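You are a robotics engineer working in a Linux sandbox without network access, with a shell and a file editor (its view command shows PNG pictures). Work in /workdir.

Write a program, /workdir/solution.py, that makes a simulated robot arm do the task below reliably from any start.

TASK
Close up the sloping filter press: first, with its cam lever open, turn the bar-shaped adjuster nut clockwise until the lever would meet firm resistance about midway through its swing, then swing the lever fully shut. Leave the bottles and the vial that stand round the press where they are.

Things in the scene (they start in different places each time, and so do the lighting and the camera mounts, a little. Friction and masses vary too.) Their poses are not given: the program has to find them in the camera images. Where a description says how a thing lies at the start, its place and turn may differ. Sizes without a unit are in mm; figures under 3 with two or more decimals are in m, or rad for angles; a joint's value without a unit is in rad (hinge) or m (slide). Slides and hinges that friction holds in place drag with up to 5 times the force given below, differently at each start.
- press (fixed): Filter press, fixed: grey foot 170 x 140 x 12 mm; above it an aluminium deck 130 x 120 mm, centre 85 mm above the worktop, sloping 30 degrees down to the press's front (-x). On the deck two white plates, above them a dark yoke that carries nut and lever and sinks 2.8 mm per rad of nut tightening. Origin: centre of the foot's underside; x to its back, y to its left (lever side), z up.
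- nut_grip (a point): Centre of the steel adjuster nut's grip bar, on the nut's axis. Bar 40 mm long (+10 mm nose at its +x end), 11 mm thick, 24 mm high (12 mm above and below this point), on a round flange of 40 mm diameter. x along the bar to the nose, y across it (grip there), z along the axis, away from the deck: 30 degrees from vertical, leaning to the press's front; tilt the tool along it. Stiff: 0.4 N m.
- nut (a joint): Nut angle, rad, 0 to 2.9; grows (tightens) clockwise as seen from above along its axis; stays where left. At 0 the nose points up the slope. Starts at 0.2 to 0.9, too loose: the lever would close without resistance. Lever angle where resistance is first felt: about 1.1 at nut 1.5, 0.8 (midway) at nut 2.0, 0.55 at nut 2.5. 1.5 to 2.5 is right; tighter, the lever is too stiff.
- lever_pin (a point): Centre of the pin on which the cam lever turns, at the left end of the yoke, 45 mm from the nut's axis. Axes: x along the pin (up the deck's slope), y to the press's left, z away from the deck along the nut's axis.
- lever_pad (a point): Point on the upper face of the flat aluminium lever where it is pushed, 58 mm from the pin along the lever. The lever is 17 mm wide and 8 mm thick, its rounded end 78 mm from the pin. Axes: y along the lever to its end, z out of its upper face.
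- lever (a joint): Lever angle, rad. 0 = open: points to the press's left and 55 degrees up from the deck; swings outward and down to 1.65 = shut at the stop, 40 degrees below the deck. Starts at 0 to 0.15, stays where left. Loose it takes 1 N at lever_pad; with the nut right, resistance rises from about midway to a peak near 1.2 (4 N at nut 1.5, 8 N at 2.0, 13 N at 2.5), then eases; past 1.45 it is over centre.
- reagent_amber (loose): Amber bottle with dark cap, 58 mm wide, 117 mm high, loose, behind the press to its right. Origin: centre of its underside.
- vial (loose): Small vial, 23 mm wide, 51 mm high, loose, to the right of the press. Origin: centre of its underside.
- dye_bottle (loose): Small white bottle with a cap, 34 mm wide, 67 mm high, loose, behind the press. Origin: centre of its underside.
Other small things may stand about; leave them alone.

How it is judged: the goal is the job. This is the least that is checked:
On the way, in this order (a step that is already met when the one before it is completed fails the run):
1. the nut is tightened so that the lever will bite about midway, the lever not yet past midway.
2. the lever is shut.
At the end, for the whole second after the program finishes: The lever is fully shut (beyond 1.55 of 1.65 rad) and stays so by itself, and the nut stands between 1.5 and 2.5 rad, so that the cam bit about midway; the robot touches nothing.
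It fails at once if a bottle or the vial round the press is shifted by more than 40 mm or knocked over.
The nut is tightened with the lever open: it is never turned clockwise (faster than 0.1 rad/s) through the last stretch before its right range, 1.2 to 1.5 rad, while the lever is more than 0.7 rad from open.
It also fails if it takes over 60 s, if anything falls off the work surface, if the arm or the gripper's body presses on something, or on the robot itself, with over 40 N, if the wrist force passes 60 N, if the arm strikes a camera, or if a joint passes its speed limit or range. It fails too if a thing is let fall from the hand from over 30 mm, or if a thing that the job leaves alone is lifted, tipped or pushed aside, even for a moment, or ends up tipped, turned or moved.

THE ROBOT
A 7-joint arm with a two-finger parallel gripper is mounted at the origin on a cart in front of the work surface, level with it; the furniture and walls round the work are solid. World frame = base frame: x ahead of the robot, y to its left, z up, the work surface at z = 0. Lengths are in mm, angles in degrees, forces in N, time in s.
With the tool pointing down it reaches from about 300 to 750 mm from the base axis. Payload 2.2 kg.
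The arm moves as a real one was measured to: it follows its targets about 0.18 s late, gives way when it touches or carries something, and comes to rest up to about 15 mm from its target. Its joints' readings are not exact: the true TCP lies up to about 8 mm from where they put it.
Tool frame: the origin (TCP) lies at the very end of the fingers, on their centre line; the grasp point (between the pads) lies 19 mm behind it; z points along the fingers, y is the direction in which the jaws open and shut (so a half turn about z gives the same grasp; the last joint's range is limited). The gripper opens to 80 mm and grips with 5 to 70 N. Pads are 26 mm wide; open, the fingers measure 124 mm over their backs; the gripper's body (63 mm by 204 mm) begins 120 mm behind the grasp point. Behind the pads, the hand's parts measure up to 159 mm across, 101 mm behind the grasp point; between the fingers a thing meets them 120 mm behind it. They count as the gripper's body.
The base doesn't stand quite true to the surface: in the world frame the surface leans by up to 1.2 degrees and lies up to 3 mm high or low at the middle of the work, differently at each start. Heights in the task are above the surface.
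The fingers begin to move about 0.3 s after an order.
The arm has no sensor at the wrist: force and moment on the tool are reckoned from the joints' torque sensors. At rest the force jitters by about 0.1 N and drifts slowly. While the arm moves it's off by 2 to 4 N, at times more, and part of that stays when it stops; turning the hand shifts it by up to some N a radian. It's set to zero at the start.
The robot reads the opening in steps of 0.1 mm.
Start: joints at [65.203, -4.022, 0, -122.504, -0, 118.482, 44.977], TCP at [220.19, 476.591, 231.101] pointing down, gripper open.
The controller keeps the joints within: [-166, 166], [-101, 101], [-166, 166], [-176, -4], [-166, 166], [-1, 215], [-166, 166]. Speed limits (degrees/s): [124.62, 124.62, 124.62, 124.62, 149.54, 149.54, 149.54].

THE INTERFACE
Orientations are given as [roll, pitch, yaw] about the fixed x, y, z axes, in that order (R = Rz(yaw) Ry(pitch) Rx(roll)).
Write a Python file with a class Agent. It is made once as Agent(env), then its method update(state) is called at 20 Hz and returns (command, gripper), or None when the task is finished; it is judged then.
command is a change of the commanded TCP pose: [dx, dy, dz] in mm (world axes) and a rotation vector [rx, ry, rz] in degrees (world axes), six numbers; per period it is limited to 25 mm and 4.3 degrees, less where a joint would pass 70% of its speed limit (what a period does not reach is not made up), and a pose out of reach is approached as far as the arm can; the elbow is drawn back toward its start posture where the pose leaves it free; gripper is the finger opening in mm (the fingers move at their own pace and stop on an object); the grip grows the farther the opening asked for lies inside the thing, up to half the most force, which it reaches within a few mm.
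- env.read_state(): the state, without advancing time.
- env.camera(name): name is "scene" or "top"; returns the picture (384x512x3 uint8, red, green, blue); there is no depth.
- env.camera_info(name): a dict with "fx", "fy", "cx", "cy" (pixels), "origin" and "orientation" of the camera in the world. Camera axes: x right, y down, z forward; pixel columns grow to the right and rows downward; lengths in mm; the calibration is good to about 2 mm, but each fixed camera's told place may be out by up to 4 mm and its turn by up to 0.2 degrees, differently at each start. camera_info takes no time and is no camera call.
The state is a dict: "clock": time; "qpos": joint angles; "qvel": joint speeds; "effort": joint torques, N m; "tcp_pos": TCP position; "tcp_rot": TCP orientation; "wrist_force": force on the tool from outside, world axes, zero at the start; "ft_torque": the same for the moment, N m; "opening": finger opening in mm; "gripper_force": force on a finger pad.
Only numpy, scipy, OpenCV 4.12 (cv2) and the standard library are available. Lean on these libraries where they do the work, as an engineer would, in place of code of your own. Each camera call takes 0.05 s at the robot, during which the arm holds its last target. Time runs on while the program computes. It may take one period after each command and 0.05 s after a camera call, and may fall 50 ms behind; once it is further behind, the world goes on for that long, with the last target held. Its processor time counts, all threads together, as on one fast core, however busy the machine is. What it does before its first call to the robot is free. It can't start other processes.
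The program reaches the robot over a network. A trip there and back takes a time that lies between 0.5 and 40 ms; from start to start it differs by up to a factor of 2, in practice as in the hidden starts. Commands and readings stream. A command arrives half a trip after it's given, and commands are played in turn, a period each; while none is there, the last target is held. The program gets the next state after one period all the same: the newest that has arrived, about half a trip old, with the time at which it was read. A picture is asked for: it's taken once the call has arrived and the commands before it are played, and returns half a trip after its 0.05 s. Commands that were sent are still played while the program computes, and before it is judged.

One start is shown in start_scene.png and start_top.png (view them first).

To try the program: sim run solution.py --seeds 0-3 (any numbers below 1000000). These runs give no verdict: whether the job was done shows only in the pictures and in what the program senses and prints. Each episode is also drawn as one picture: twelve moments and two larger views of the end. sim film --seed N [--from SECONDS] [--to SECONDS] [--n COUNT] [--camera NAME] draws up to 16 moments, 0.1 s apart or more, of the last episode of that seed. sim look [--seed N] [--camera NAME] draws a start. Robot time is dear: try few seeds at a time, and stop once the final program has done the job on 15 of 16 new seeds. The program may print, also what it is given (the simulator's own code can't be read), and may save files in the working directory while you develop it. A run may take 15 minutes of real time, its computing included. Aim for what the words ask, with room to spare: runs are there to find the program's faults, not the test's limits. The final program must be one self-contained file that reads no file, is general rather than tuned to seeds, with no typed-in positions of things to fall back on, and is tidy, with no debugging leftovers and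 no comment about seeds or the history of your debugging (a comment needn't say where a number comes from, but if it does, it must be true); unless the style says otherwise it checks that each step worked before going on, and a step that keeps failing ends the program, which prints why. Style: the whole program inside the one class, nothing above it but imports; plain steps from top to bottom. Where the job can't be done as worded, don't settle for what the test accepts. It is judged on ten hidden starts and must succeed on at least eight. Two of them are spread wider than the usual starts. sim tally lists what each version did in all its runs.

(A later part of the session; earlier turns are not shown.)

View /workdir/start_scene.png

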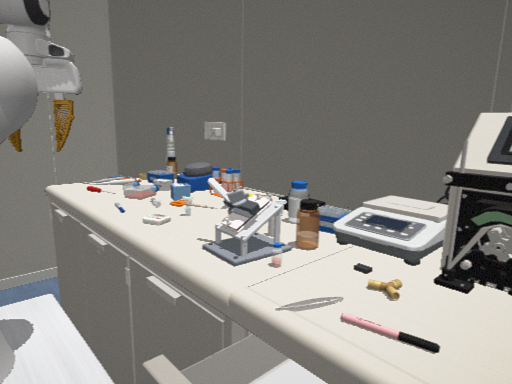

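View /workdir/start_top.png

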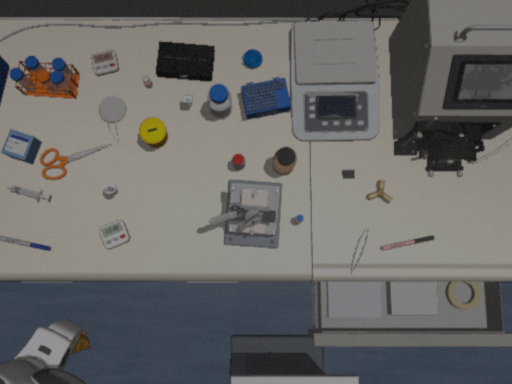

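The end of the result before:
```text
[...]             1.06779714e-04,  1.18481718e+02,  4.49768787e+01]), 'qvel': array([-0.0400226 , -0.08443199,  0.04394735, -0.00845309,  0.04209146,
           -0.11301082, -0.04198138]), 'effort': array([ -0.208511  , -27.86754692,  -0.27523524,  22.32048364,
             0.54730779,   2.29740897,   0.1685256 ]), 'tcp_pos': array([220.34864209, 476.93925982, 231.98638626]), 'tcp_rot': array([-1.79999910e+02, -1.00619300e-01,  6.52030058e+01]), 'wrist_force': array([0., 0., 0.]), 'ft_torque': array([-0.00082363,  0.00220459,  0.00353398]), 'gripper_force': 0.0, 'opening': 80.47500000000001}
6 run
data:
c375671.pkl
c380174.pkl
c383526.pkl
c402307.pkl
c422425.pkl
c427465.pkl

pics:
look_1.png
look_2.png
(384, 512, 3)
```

```bash
cd /workdir; i=0; for k in 402307 427465 383526 375671 422425 380174; do mv data/c$k.pkl data/s$i.pkl; i=$((i+1)); done; ls -R . | head -40; python3 -c "
import cv2,pickle,numpy as np
rows=[]
for i in range(6):
    d=pickle.load(open(f'data/s{i}.pkl','rb'))
    rows.append(cv2.hconcat([np.mean(d[n]['im'],0).astype('uint8')[...,::-1].copy() for n in ('scene','top')]))
cv2.imwrite('z.png',cv2.hconcat([cv2.vconcat(rows[:3]),cv2.vconcat(rows[3:])]))
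print(np.std(np.array(d['top']['im'],float),0,ddof=1).mean())"
```

View /workdir/z.png

```text
.:
cap.py
data
pics
start_scene.png
start_top.png
z.png

./data:
s0.pkl
s1.pkl
s2.pkl
s3.pkl
s4.pkl
s5.pkl

./pics:
look_1.png
look_2.png
1.6161413216105653
```

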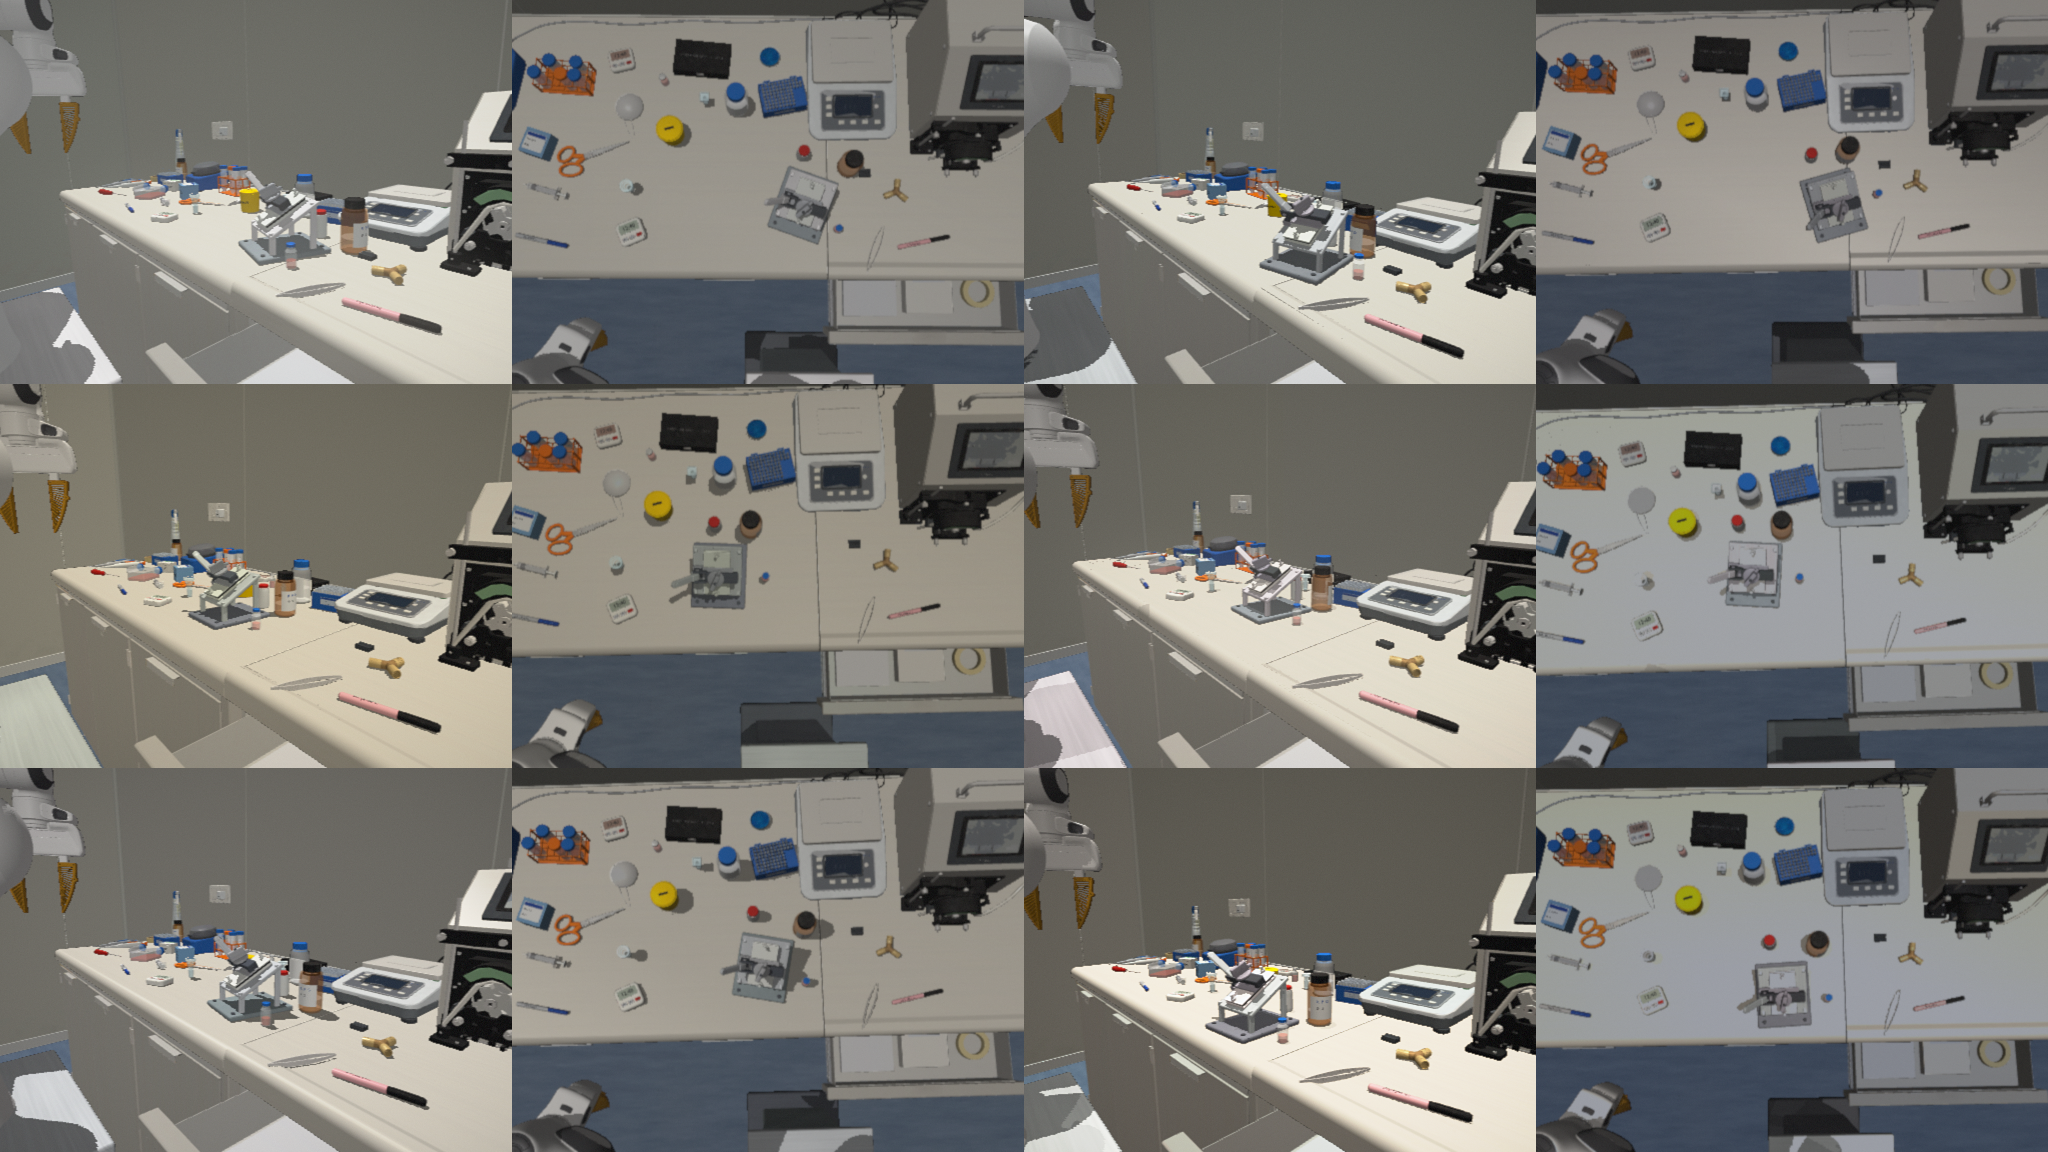

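```bash
cd /workdir; cat > lib.py <<'E'
import cv2,pickle,numpy as np
from scipy.spatial.transform import Rotation as Rot
def load(i):
    d=pickle.load(open(f'/workdir/data/s{i}.pkl','rb'))
    return {n:dict(d[n]['info'],im=np.mean(d[n]['im'],0).astype('f4'),R=Rot.from_euler('xyz',d[n]['info']['orientation'],degrees=True).as_matrix()) for n in ('scene','top')}
def proj(c,P):
    q=(np.asarray(P,float)-c['origin'])@c['R']
    return np.stack([c['fx']*q[...,0]/q[...,2]+c['cx'],c['fy']*q[...,1]/q[...,2]+c['cy']],-1)
def back(c,u,z):
    r=c['R']@np.array([(u[0]-c['cx'])/c['fx'],(u[1]-c['cy'])/c['fy'],1]);return c['origin']+r*(z-c['origin'][2])/r[2]
E
python3 -c "
from lib import *
C=[(290,205),(206,191),(251,200),(298,206),(217,190),(247,226)]
T=[]
for i in range(6):
    d=load(i);p=back(d['top'],C[i],12);p[2]=85;r=[]
    for n in d:
        u=proj(d[n],p).astype(int)-55;print(i,n,u,p)
        r.append(cv2.resize(np.clip(d[n]['im'][u[1]:u[1]+110,u[0]:u[0]+110,::-1]*(1.5 if n=='top' else 1),0,255),None,fx=9,fy=9,interpolation=cv2.INTER_CUBIC))
    T.append(cv2.hconcat(r))
for k in range(3):cv2.imwrite(f'z{k}.png',cv2.vconcat(T[2*k:2*k+2]))
" 2>&1 | grep -v WARN
```

View /workdir/z0.png

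View /workdir/z1.png

View /workdir/z2.png

```text
0 scene [225 158] [574.42041181  17.35401204  85.        ]
0 top [237 146] [574.42041181  17.35401204  85.        ]
1 scene [169 145] [579.06617856 215.66051612  85.        ]
1 top [149 132] [579.06617856 215.66051612  85.        ]
2 scene [194 150] [568.65665986 107.32500511  85.        ]
2 top [195 141] [568.65665986 107.32500511  85.        ]
3 scene [231 168] [548.17114521 -14.28454193  85.        ]
3 top [245 147] [548.17114521 -14.28454193  85.        ]
4 scene [189 142] [621.65819305 184.31679642  85.        ]
4 top [160 130] [621.65819305 184.31679642  85.        ]
5 scene [171 166] [508.91956916 115.35202956  85.        ]
5 top [191 168] [508.91956916 115.35202956  85.        ]
```

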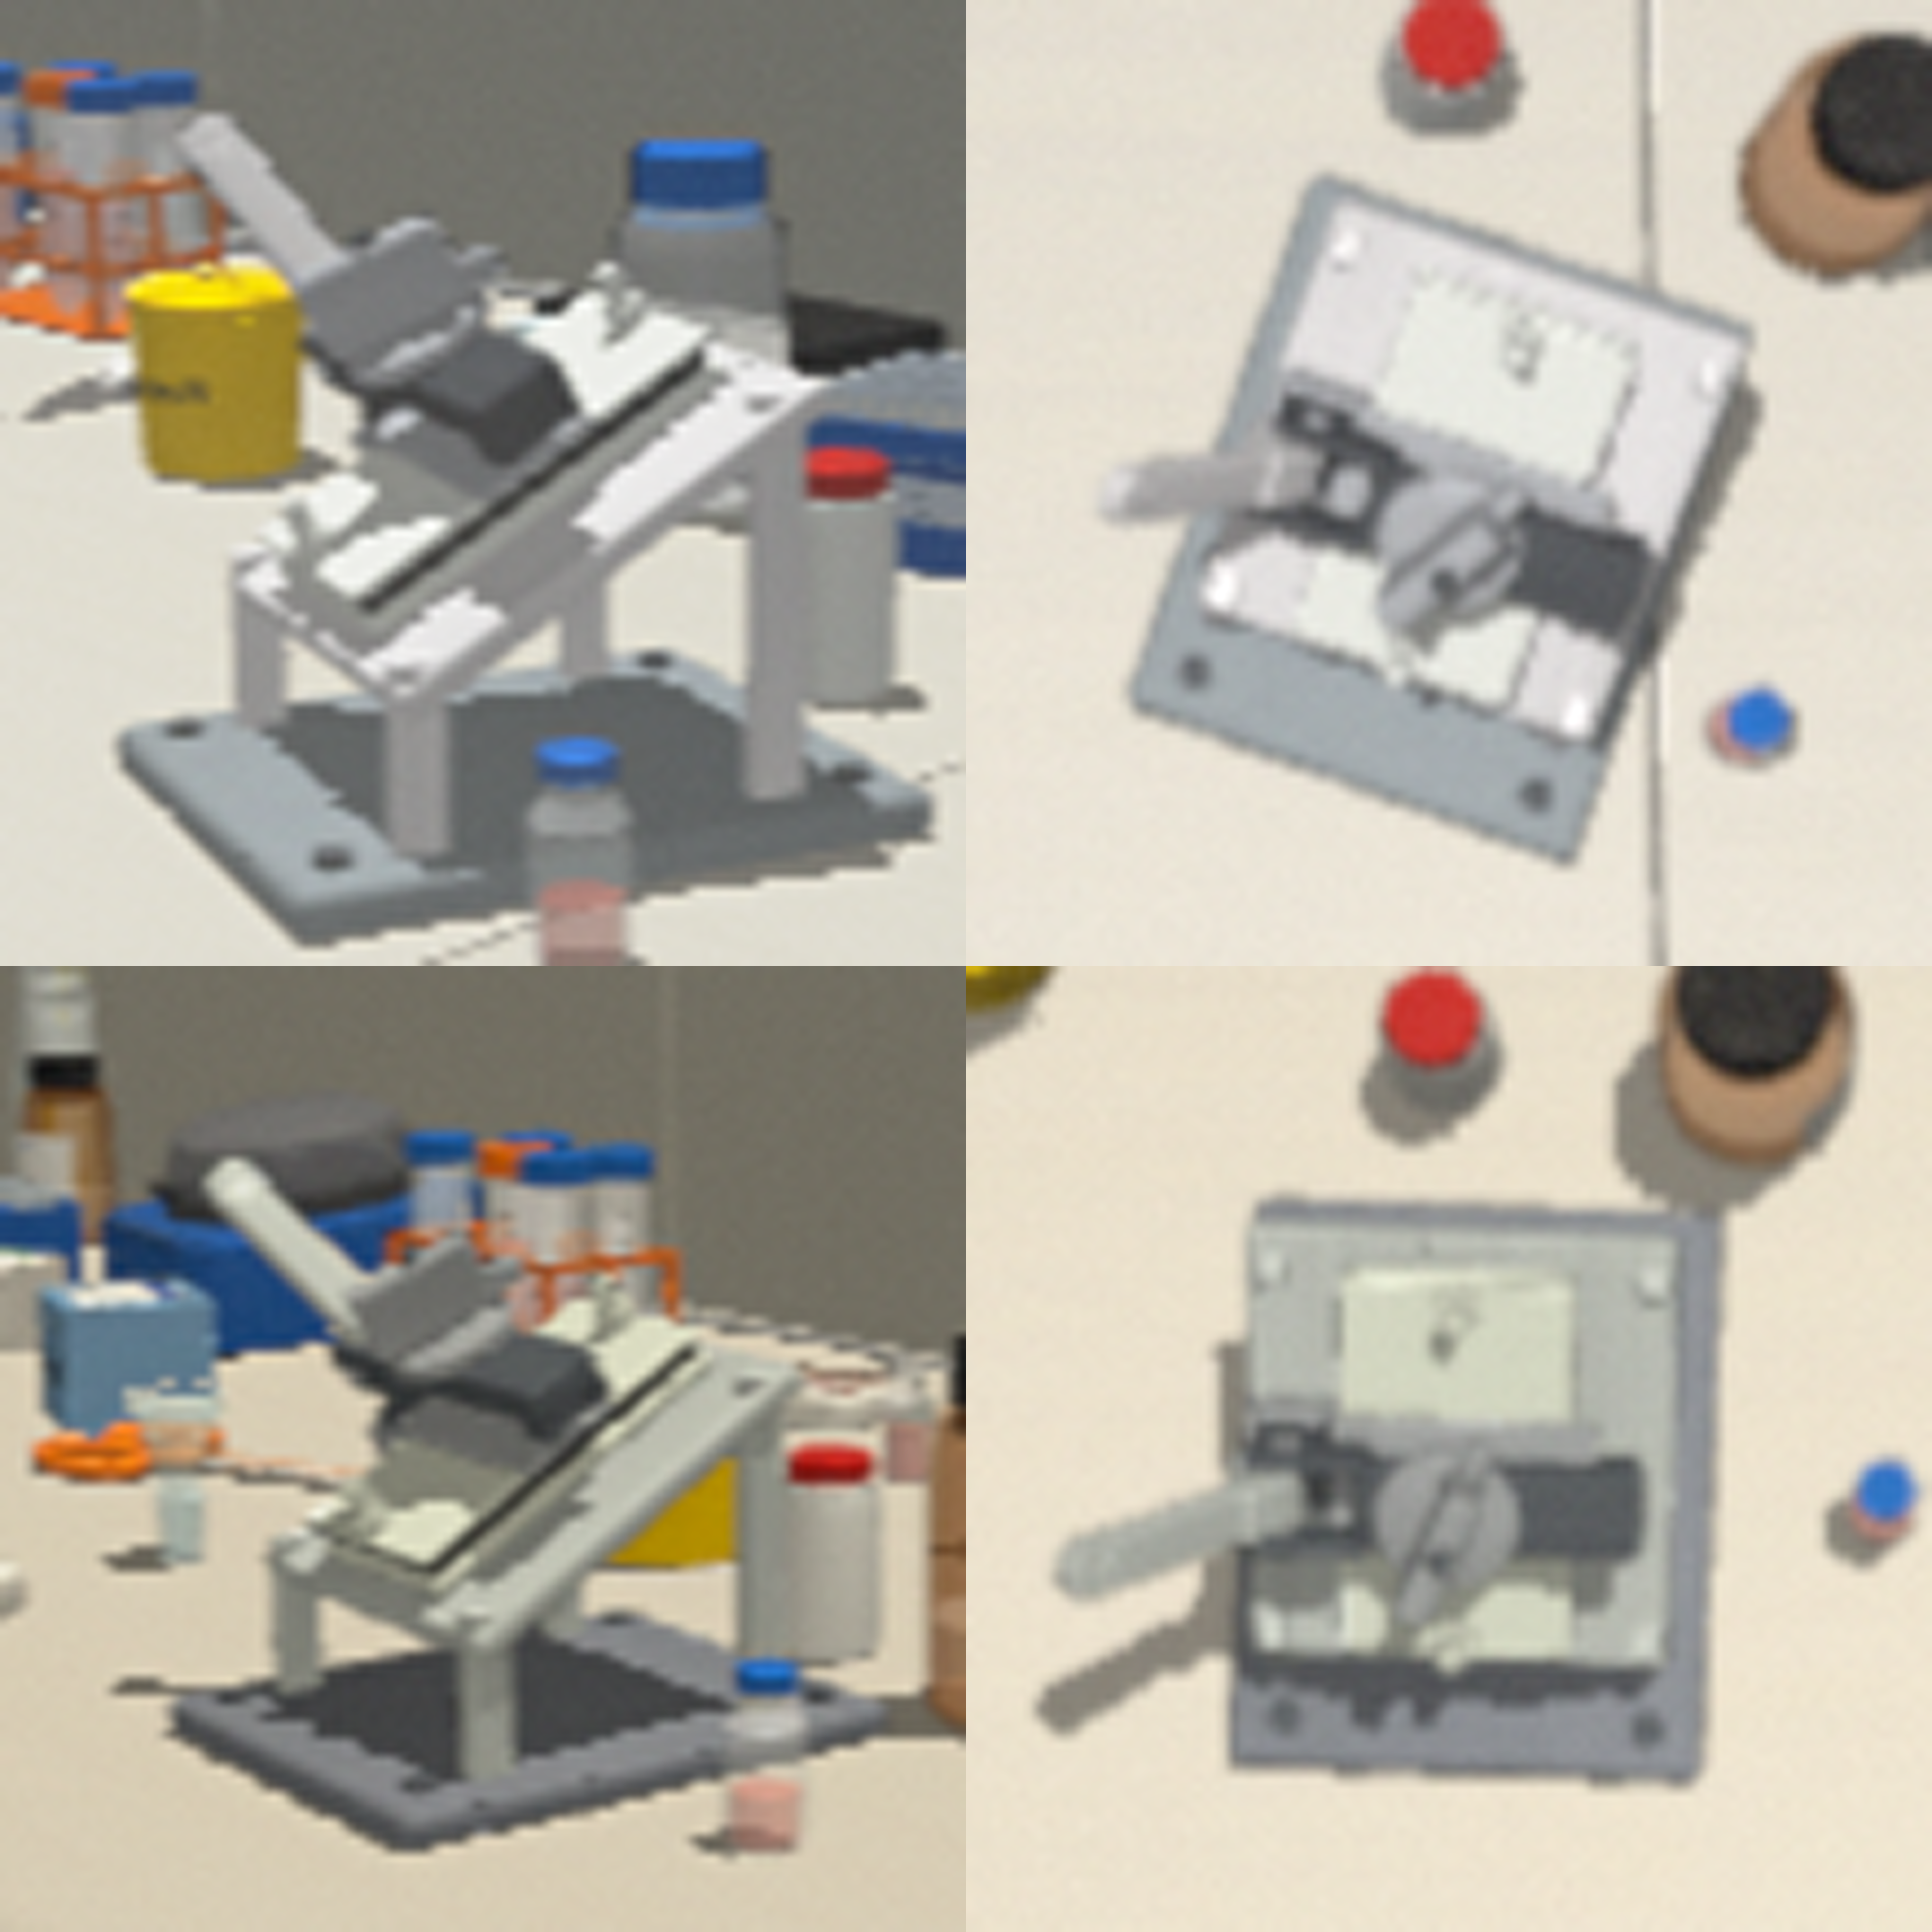

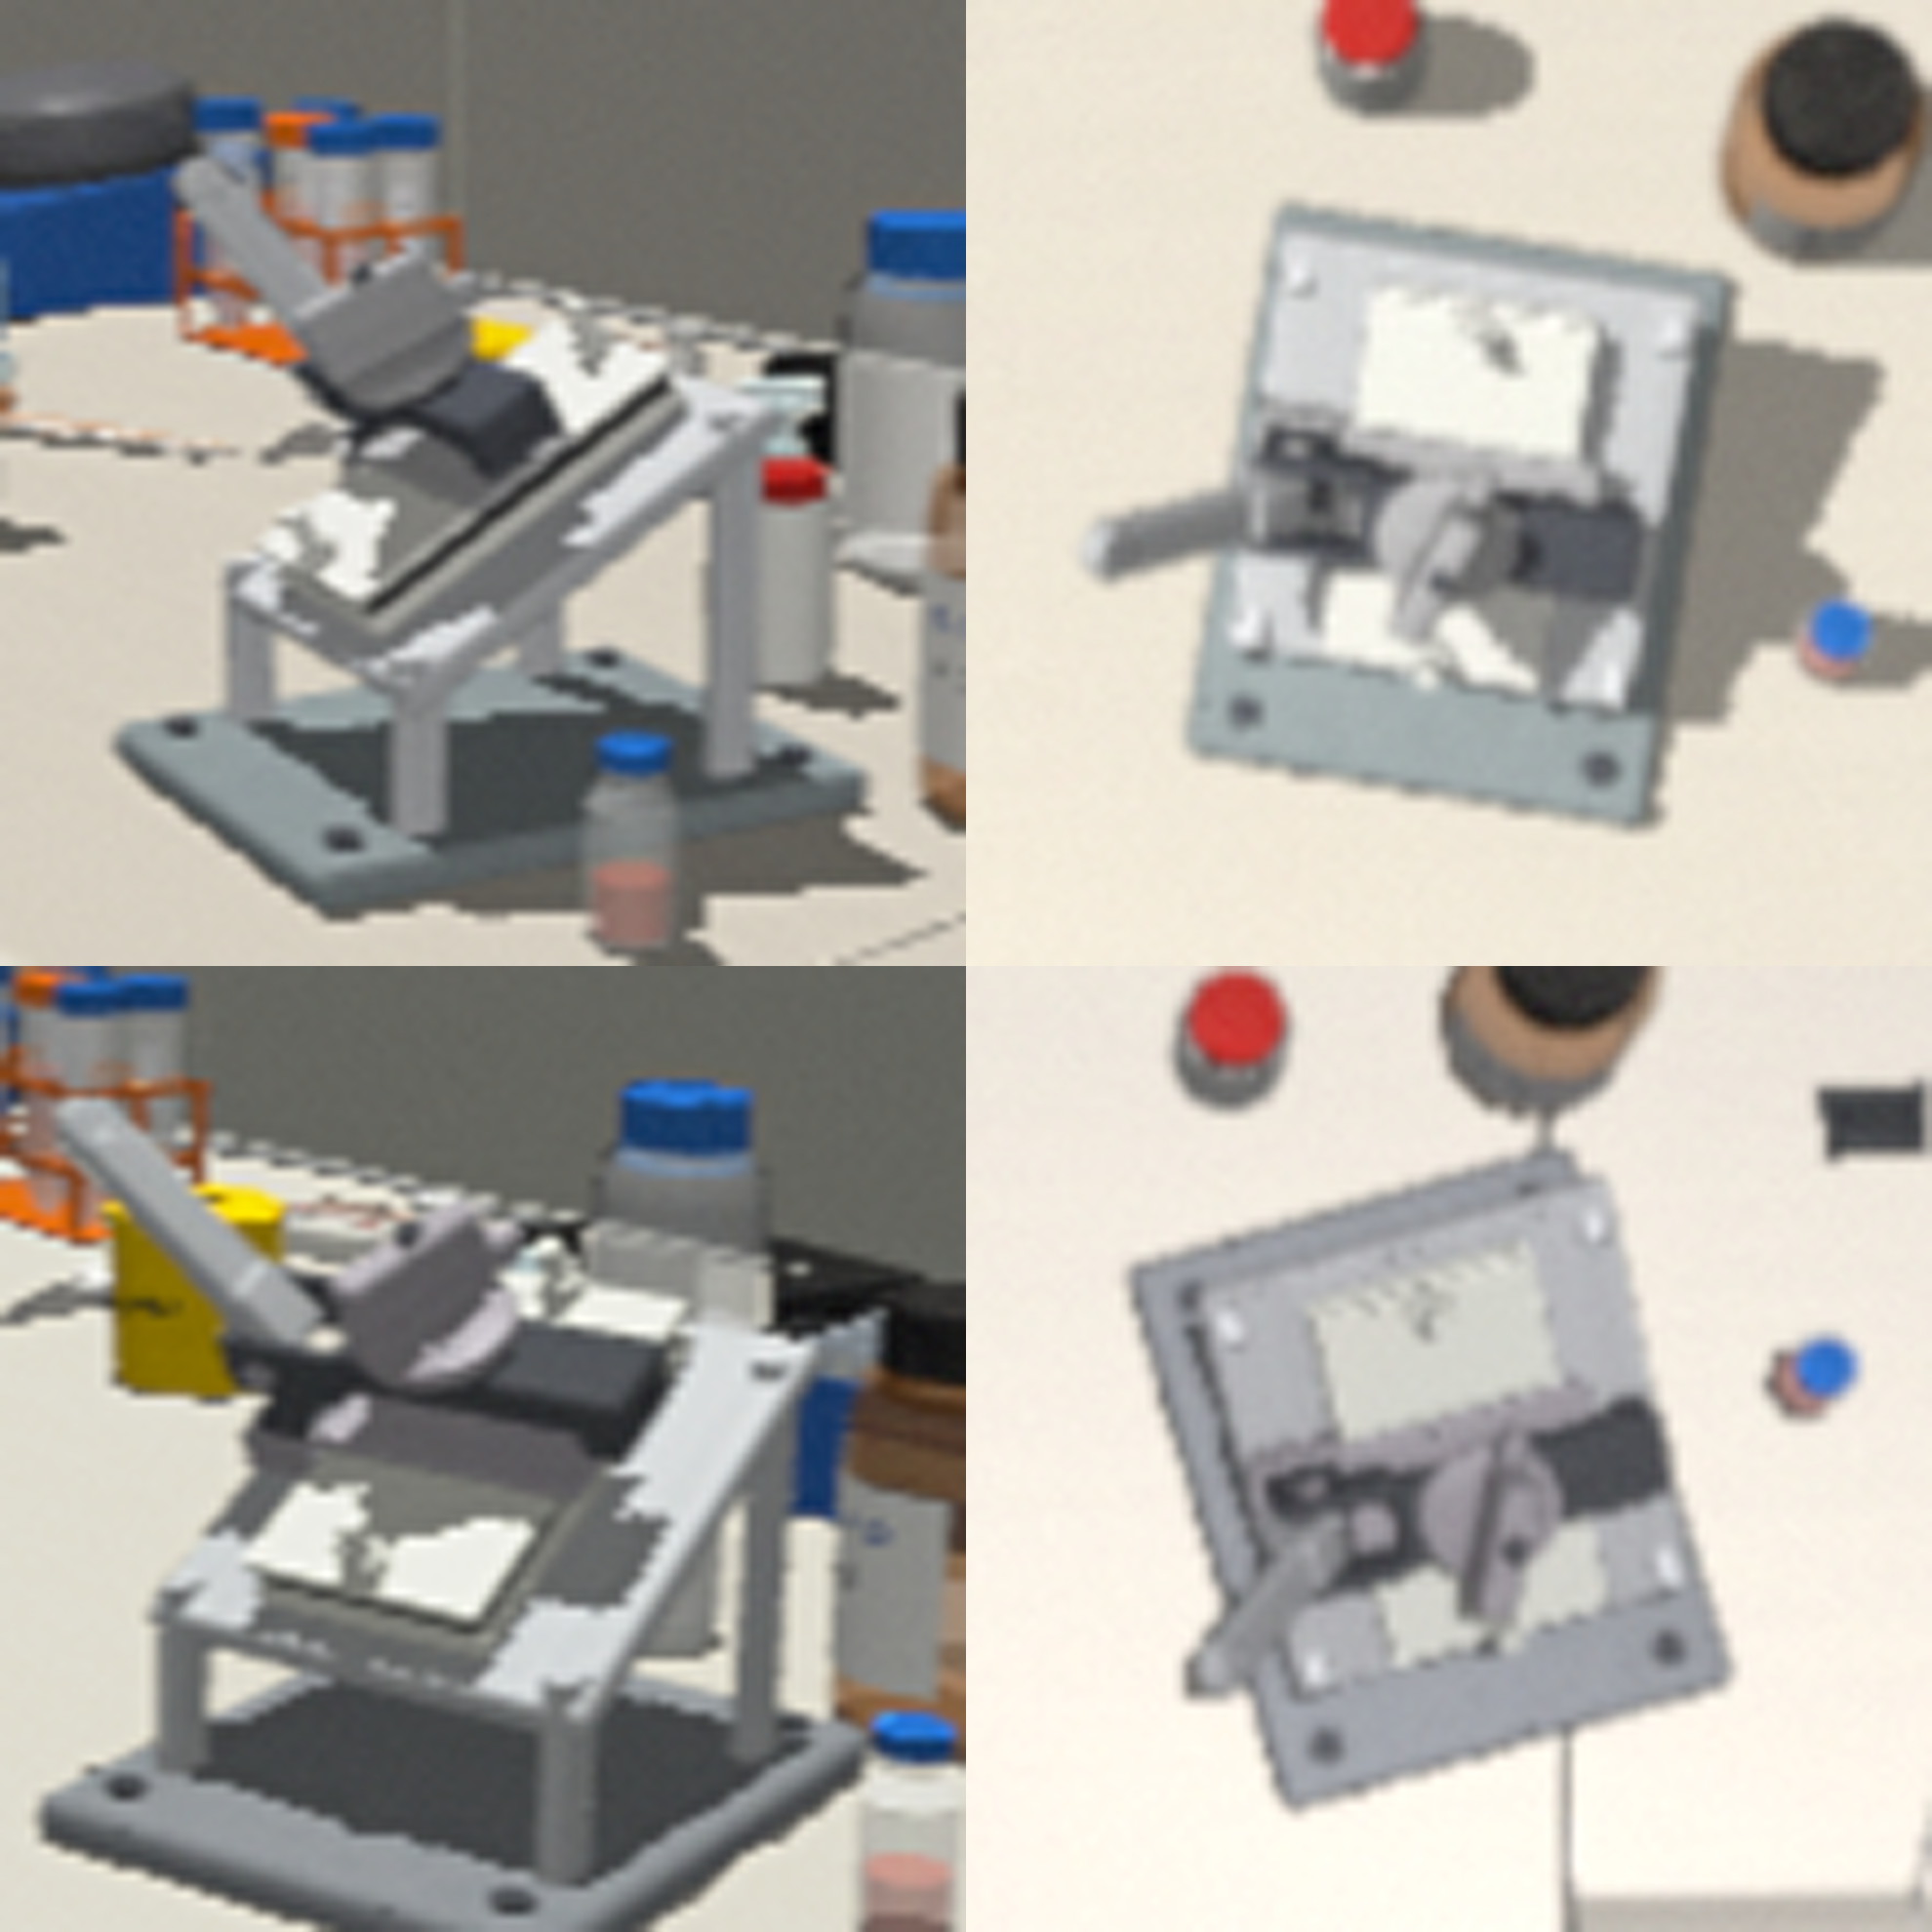

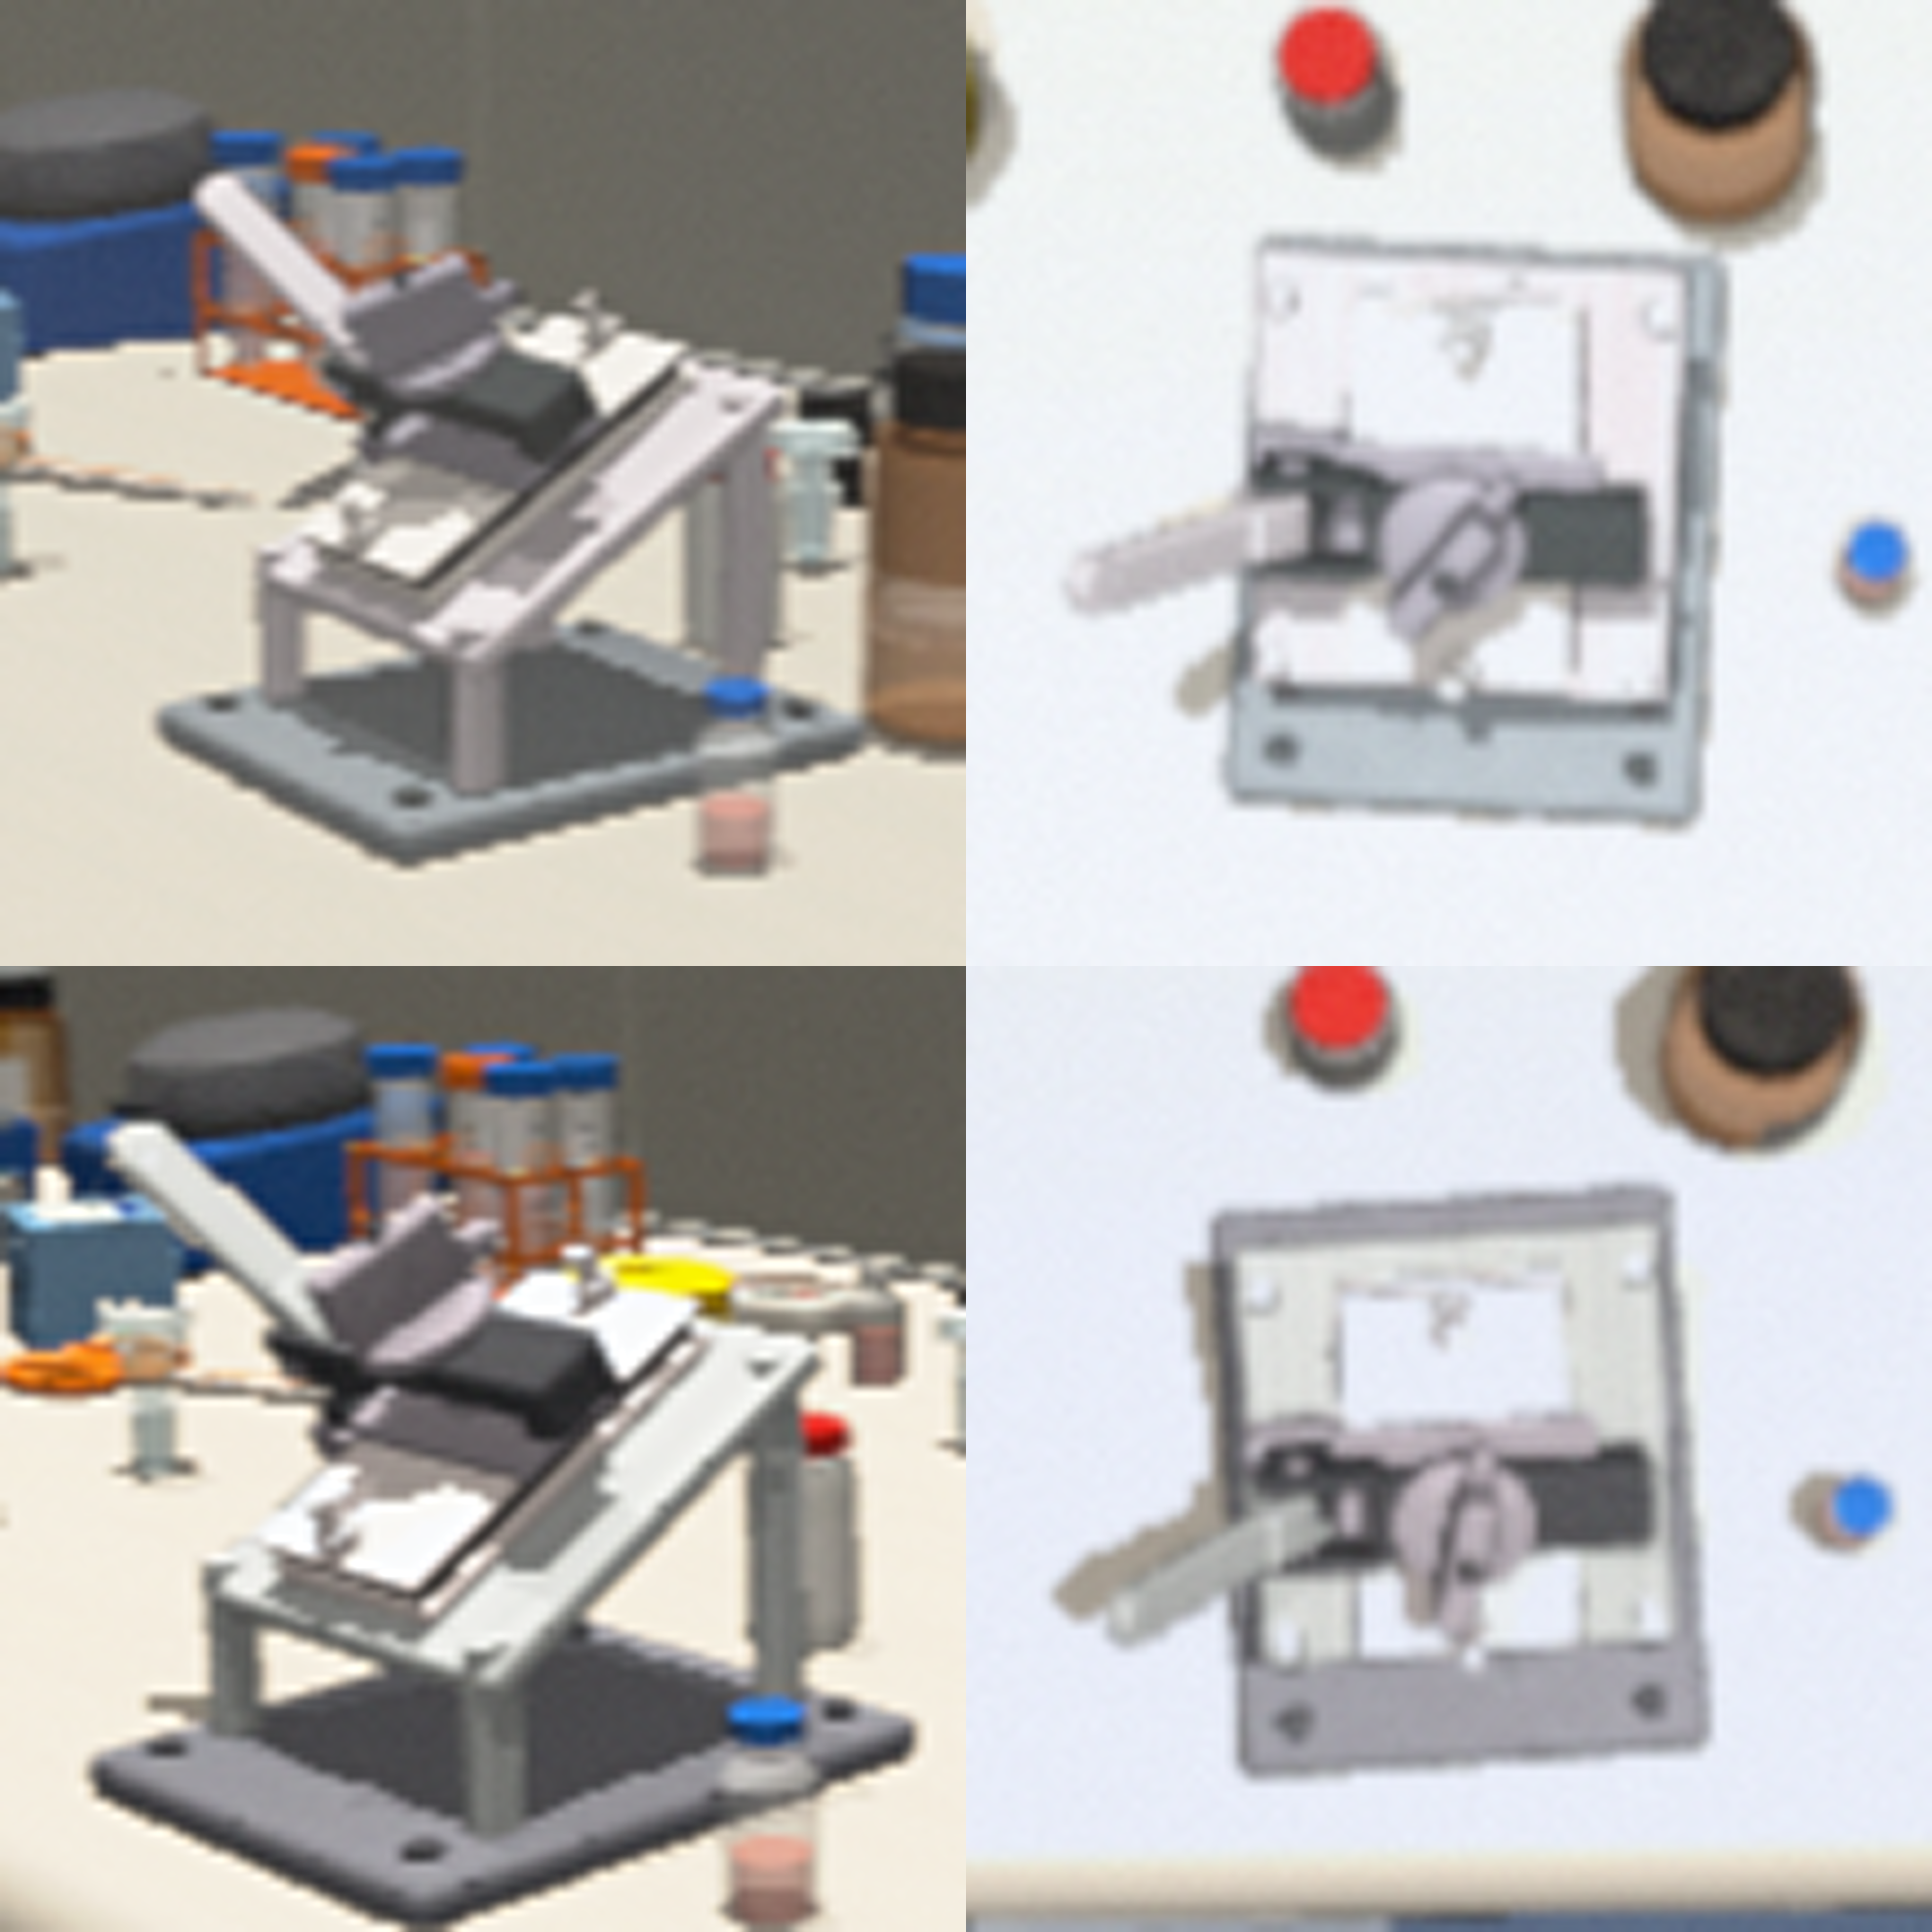

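```bash
cd /workdir; cat > ba.py <<'E'
from lib import *
from scipy.optimize import least_squares
off={0:((225,158),(237,146)),1:((169,145),(149,132)),2:((194,150),(195,141)),3:((231,168),(245,147)),4:((189,142),(160,130)),5:((171,166),(191,168))}
O={0:(dict(hFL=(182,729),hFR=(333,858),hBL=(655,660),hBR=(850,773),sBR=(762,402),sFR=(402,677),tip=(198,122),yF=(482,415),yB=(548,362),gF=(365,607),gB=(700,355)),
 dict(hFL=(1195,671),hFR=(1535,794),nut=(1444,582),tip=(1100,497),cFL=(1126,707),cFR=(1575,868),cBL=(1318,170),cBR=(1758,328),yB=(1650,548),yF=(1615,640),sBR=(1712,375),sFR=(1577,714))),
1:(dict(hFL=(232,1697),hFR=(420,1785),hBR=(820,1696),sBR=(745,1385),tip=(218,1165),yF=(540,1400),yB=(592,1355),gF=(435,1568),gB=(695,1350)),
 dict(hFL=(1284,1717),hFR=(1646,1730),nut=(1438,1563),tip=(1055,1575),cFL=(1228,1768),cFR=(1700,1785),cBL=(1255,1196),cBR=(1725,1210),yB=(1644,1462),yF=(1640,1558),sBR=(1652,1283))),
2:(dict(hFL=(181,727),hFR=(343,839),hBL=(603,657),hBR=(795,755),sBR=(722,420),tip=(188,160),nut=(362,272),gF=(368,607),gB=(668,380),yF=(478,425),yB=(538,378)),
 dict(hFL=(1245,711),hFR=(1600,768),nut=(1440,581),tip=(1082,555),cFL=(1185,750),cFR=(1655,828),cBL=(1280,200),cBR=(1735,275),sBR=(1672,330))),
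3:(dict(hFL=(125,1786),hFR=(513,1901),sBR=(768,1368),sFR=(560,1692),tip=(72,1102),nut=(407,1236),gF=(480,1630),yF=(622,1395),yB=(660,1345)),
 dict(hFL=(1325,1745),hFR=(1667,1646),nut=(1516,1549),tip=(1192,1690),cFL=(1288,1812),cFR=(1735,1680),cBL=(1127,1270),cBR=(1568,1145),yB=(1650,1398),yF=(1673,1487),sBR=(1594,1224),sFR=(1668,1565))),
4:(dict(hFL=(222,704),hFR=(411,797),hBL=(590,628),hBR=(798,709),sBR=(733,403),sFR=(465,636),tip=(208,178),nut=(402,275),gF=(422,587),gB=(682,360),yF=(530,412),yB=(582,368)),
 dict(hFL=(1281,748),hFR=(1640,768),nut=(1448,587),tip=(1065,590),cFL=(1226,800),cFR=(1698,828),cBL=(1260,236),cBR=(1727,257),yB=(1648,488),yF=(1645,587),sBR=(1660,316))),
5:(dict(hFL=(166,1747),hFR=(423,1850),hBR=(838,1711),sBR=(762,1365),sFR=(480,1660),tip=(122,1128),nut=(378,1238),gF=(420,1597),gB=(695,1320),yF=(548,1385),yB=(595,1335)),
 dict(hFL=(1294,1722),hFR=(1648,1700),nut=(1466,1571),tip=(1108,1632),cFL=(1243,1780),cFR=(1712,1748),cBL=(1212,1212),cBR=(1672,1185),yB=(1650,1448),yF=(1655,1541),sBR=(1637,1265)))}
D=[load(i) for i in range(6)]
fixed=dict(cFL=(-85,70,9),cFR=(-85,-70,9),cBL=(85,70,11),cBR=(85,-70,11))
free=dict(hFL=(-70,55,12),hFR=(-70,-55,12),hBL=(70,55,12),hBR=(70,-55,12),sBR=(50,-50,115),sFR=(-50,-50,60),nut=(-30,0,150),yF=(-30,-50,110),yB=(0,-50,130),gF=(-50,-30,60),gB=(50,-30,120),**{f'tip{i}':(-50,90,180) for i in range(6)})
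K=list(free)
def res(x):
    P=dict(fixed);P.update(zip(K,x[48:].reshape(-1,3)));r=[]
    for i in range(6):
        p=x[8*i:8*i+8];R=Rot.from_rotvec(p[3:6]).as_matrix()
        for j,n in enumerate(('scene','top')):
            for k,v in O[i][j].items():
                u=np.array(off[i][j])+(np.array(v)-(966*j,966*(i%2))+.5)/8.782-.5
                r+=list(proj(D[i][n],p[:3]+R@np.array(P[k+str(i) if k=='tip' else k]))-u+(p[6:8] if j else 0))
        r+=list(p[3:5]/.012*.4)+[p[2]/4*.4]+list(p[6:8]/1.3*.4)
    r+=[P[k][2]-12 for k in K[:4]]
    return np.array(r)
x0=np.r_[np.tile([570,100,0,0,0,0,0,0],6),np.ravel(list(free.values()))]
s=least_squares(res,x0,loss='soft_l1',x_scale='jac');np.set_printoptions(precision=3,suppress=True)
print(s.fun.std());print(s.x[:48].reshape(6,8));np.save('ba.npy',s.x[:48].reshape(6,8))
Rd=Rot.from_euler('y',-30,degrees=True).as_matrix()
for k,v in zip(K,s.x[48:].reshape(-1,3)):print(k,v.round(1),((v-(0,0,85))@Rd).round(1))
E
python3 ba.py
```

```text
0.3397357009870859
[[577.919  17.572   2.901   0.009   0.002  -0.343   1.052   0.577]
 [586.262 212.534  -1.418   0.      0.015  -0.053  -0.484   2.756]
 [567.446 111.511  -1.034   0.006   0.001  -0.191   1.658  -1.822]
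 [552.567  -7.756  -4.492  -0.003  -0.016   0.27    2.144  -0.341]
 [624.035 182.979   4.02   -0.006   0.012  -0.081   0.407   0.643]
 [512.446 118.767  -1.031   0.011   0.001   0.045   1.015   1.17 ]]
hFL [-69.3  53.9  12.1] [-96.5  53.9 -28.4]
hFR [-69.2 -52.4  12. ] [-96.4 -52.4 -28.6]
hBL [72.5 55.4 12. ] [ 26.3  55.4 -99.5]
hBR [ 70.9 -53.2  11.9] [ 24.8 -53.2 -98.7]
sBR [ 46.3 -52.5 110.3] [ 52.7 -52.5  -1.3]
sFR [-49.3 -52.1  54.3] [-58.  -52.1  -1.9]
nut [-37.3  -0.7 148.6] [-0.5 -0.7 73.7]
yF [-29.7 -52.9 116.5] [-10.  -52.9  42.2]
yB [ -7.6 -51.  125.9] [ 13.9 -51.   39.3]
gF [-50.4 -30.9  65.3] [-53.5 -30.9   8.2]
gB [ 40.7 -32.5 119.1] [ 52.3 -32.5   9.2]
tip0 [-48.1  91.7 170.7] [ 1.2 91.7 98.3]
tip1 [-45.6  98.7 167.6] [ 1.8 98.7 94.4]
tip2 [-47.3  94.  170.1] [ 1.6 94.  97.4]
tip3 [-48.6  92.3 170.3] [ 0.6 92.3 98.2]
tip4 [-45.3  98.  166.3] [ 1.4 98.  93.1]
tip5 [-48.5  95.3 168.5] [-0.3 95.3 96.5]
```

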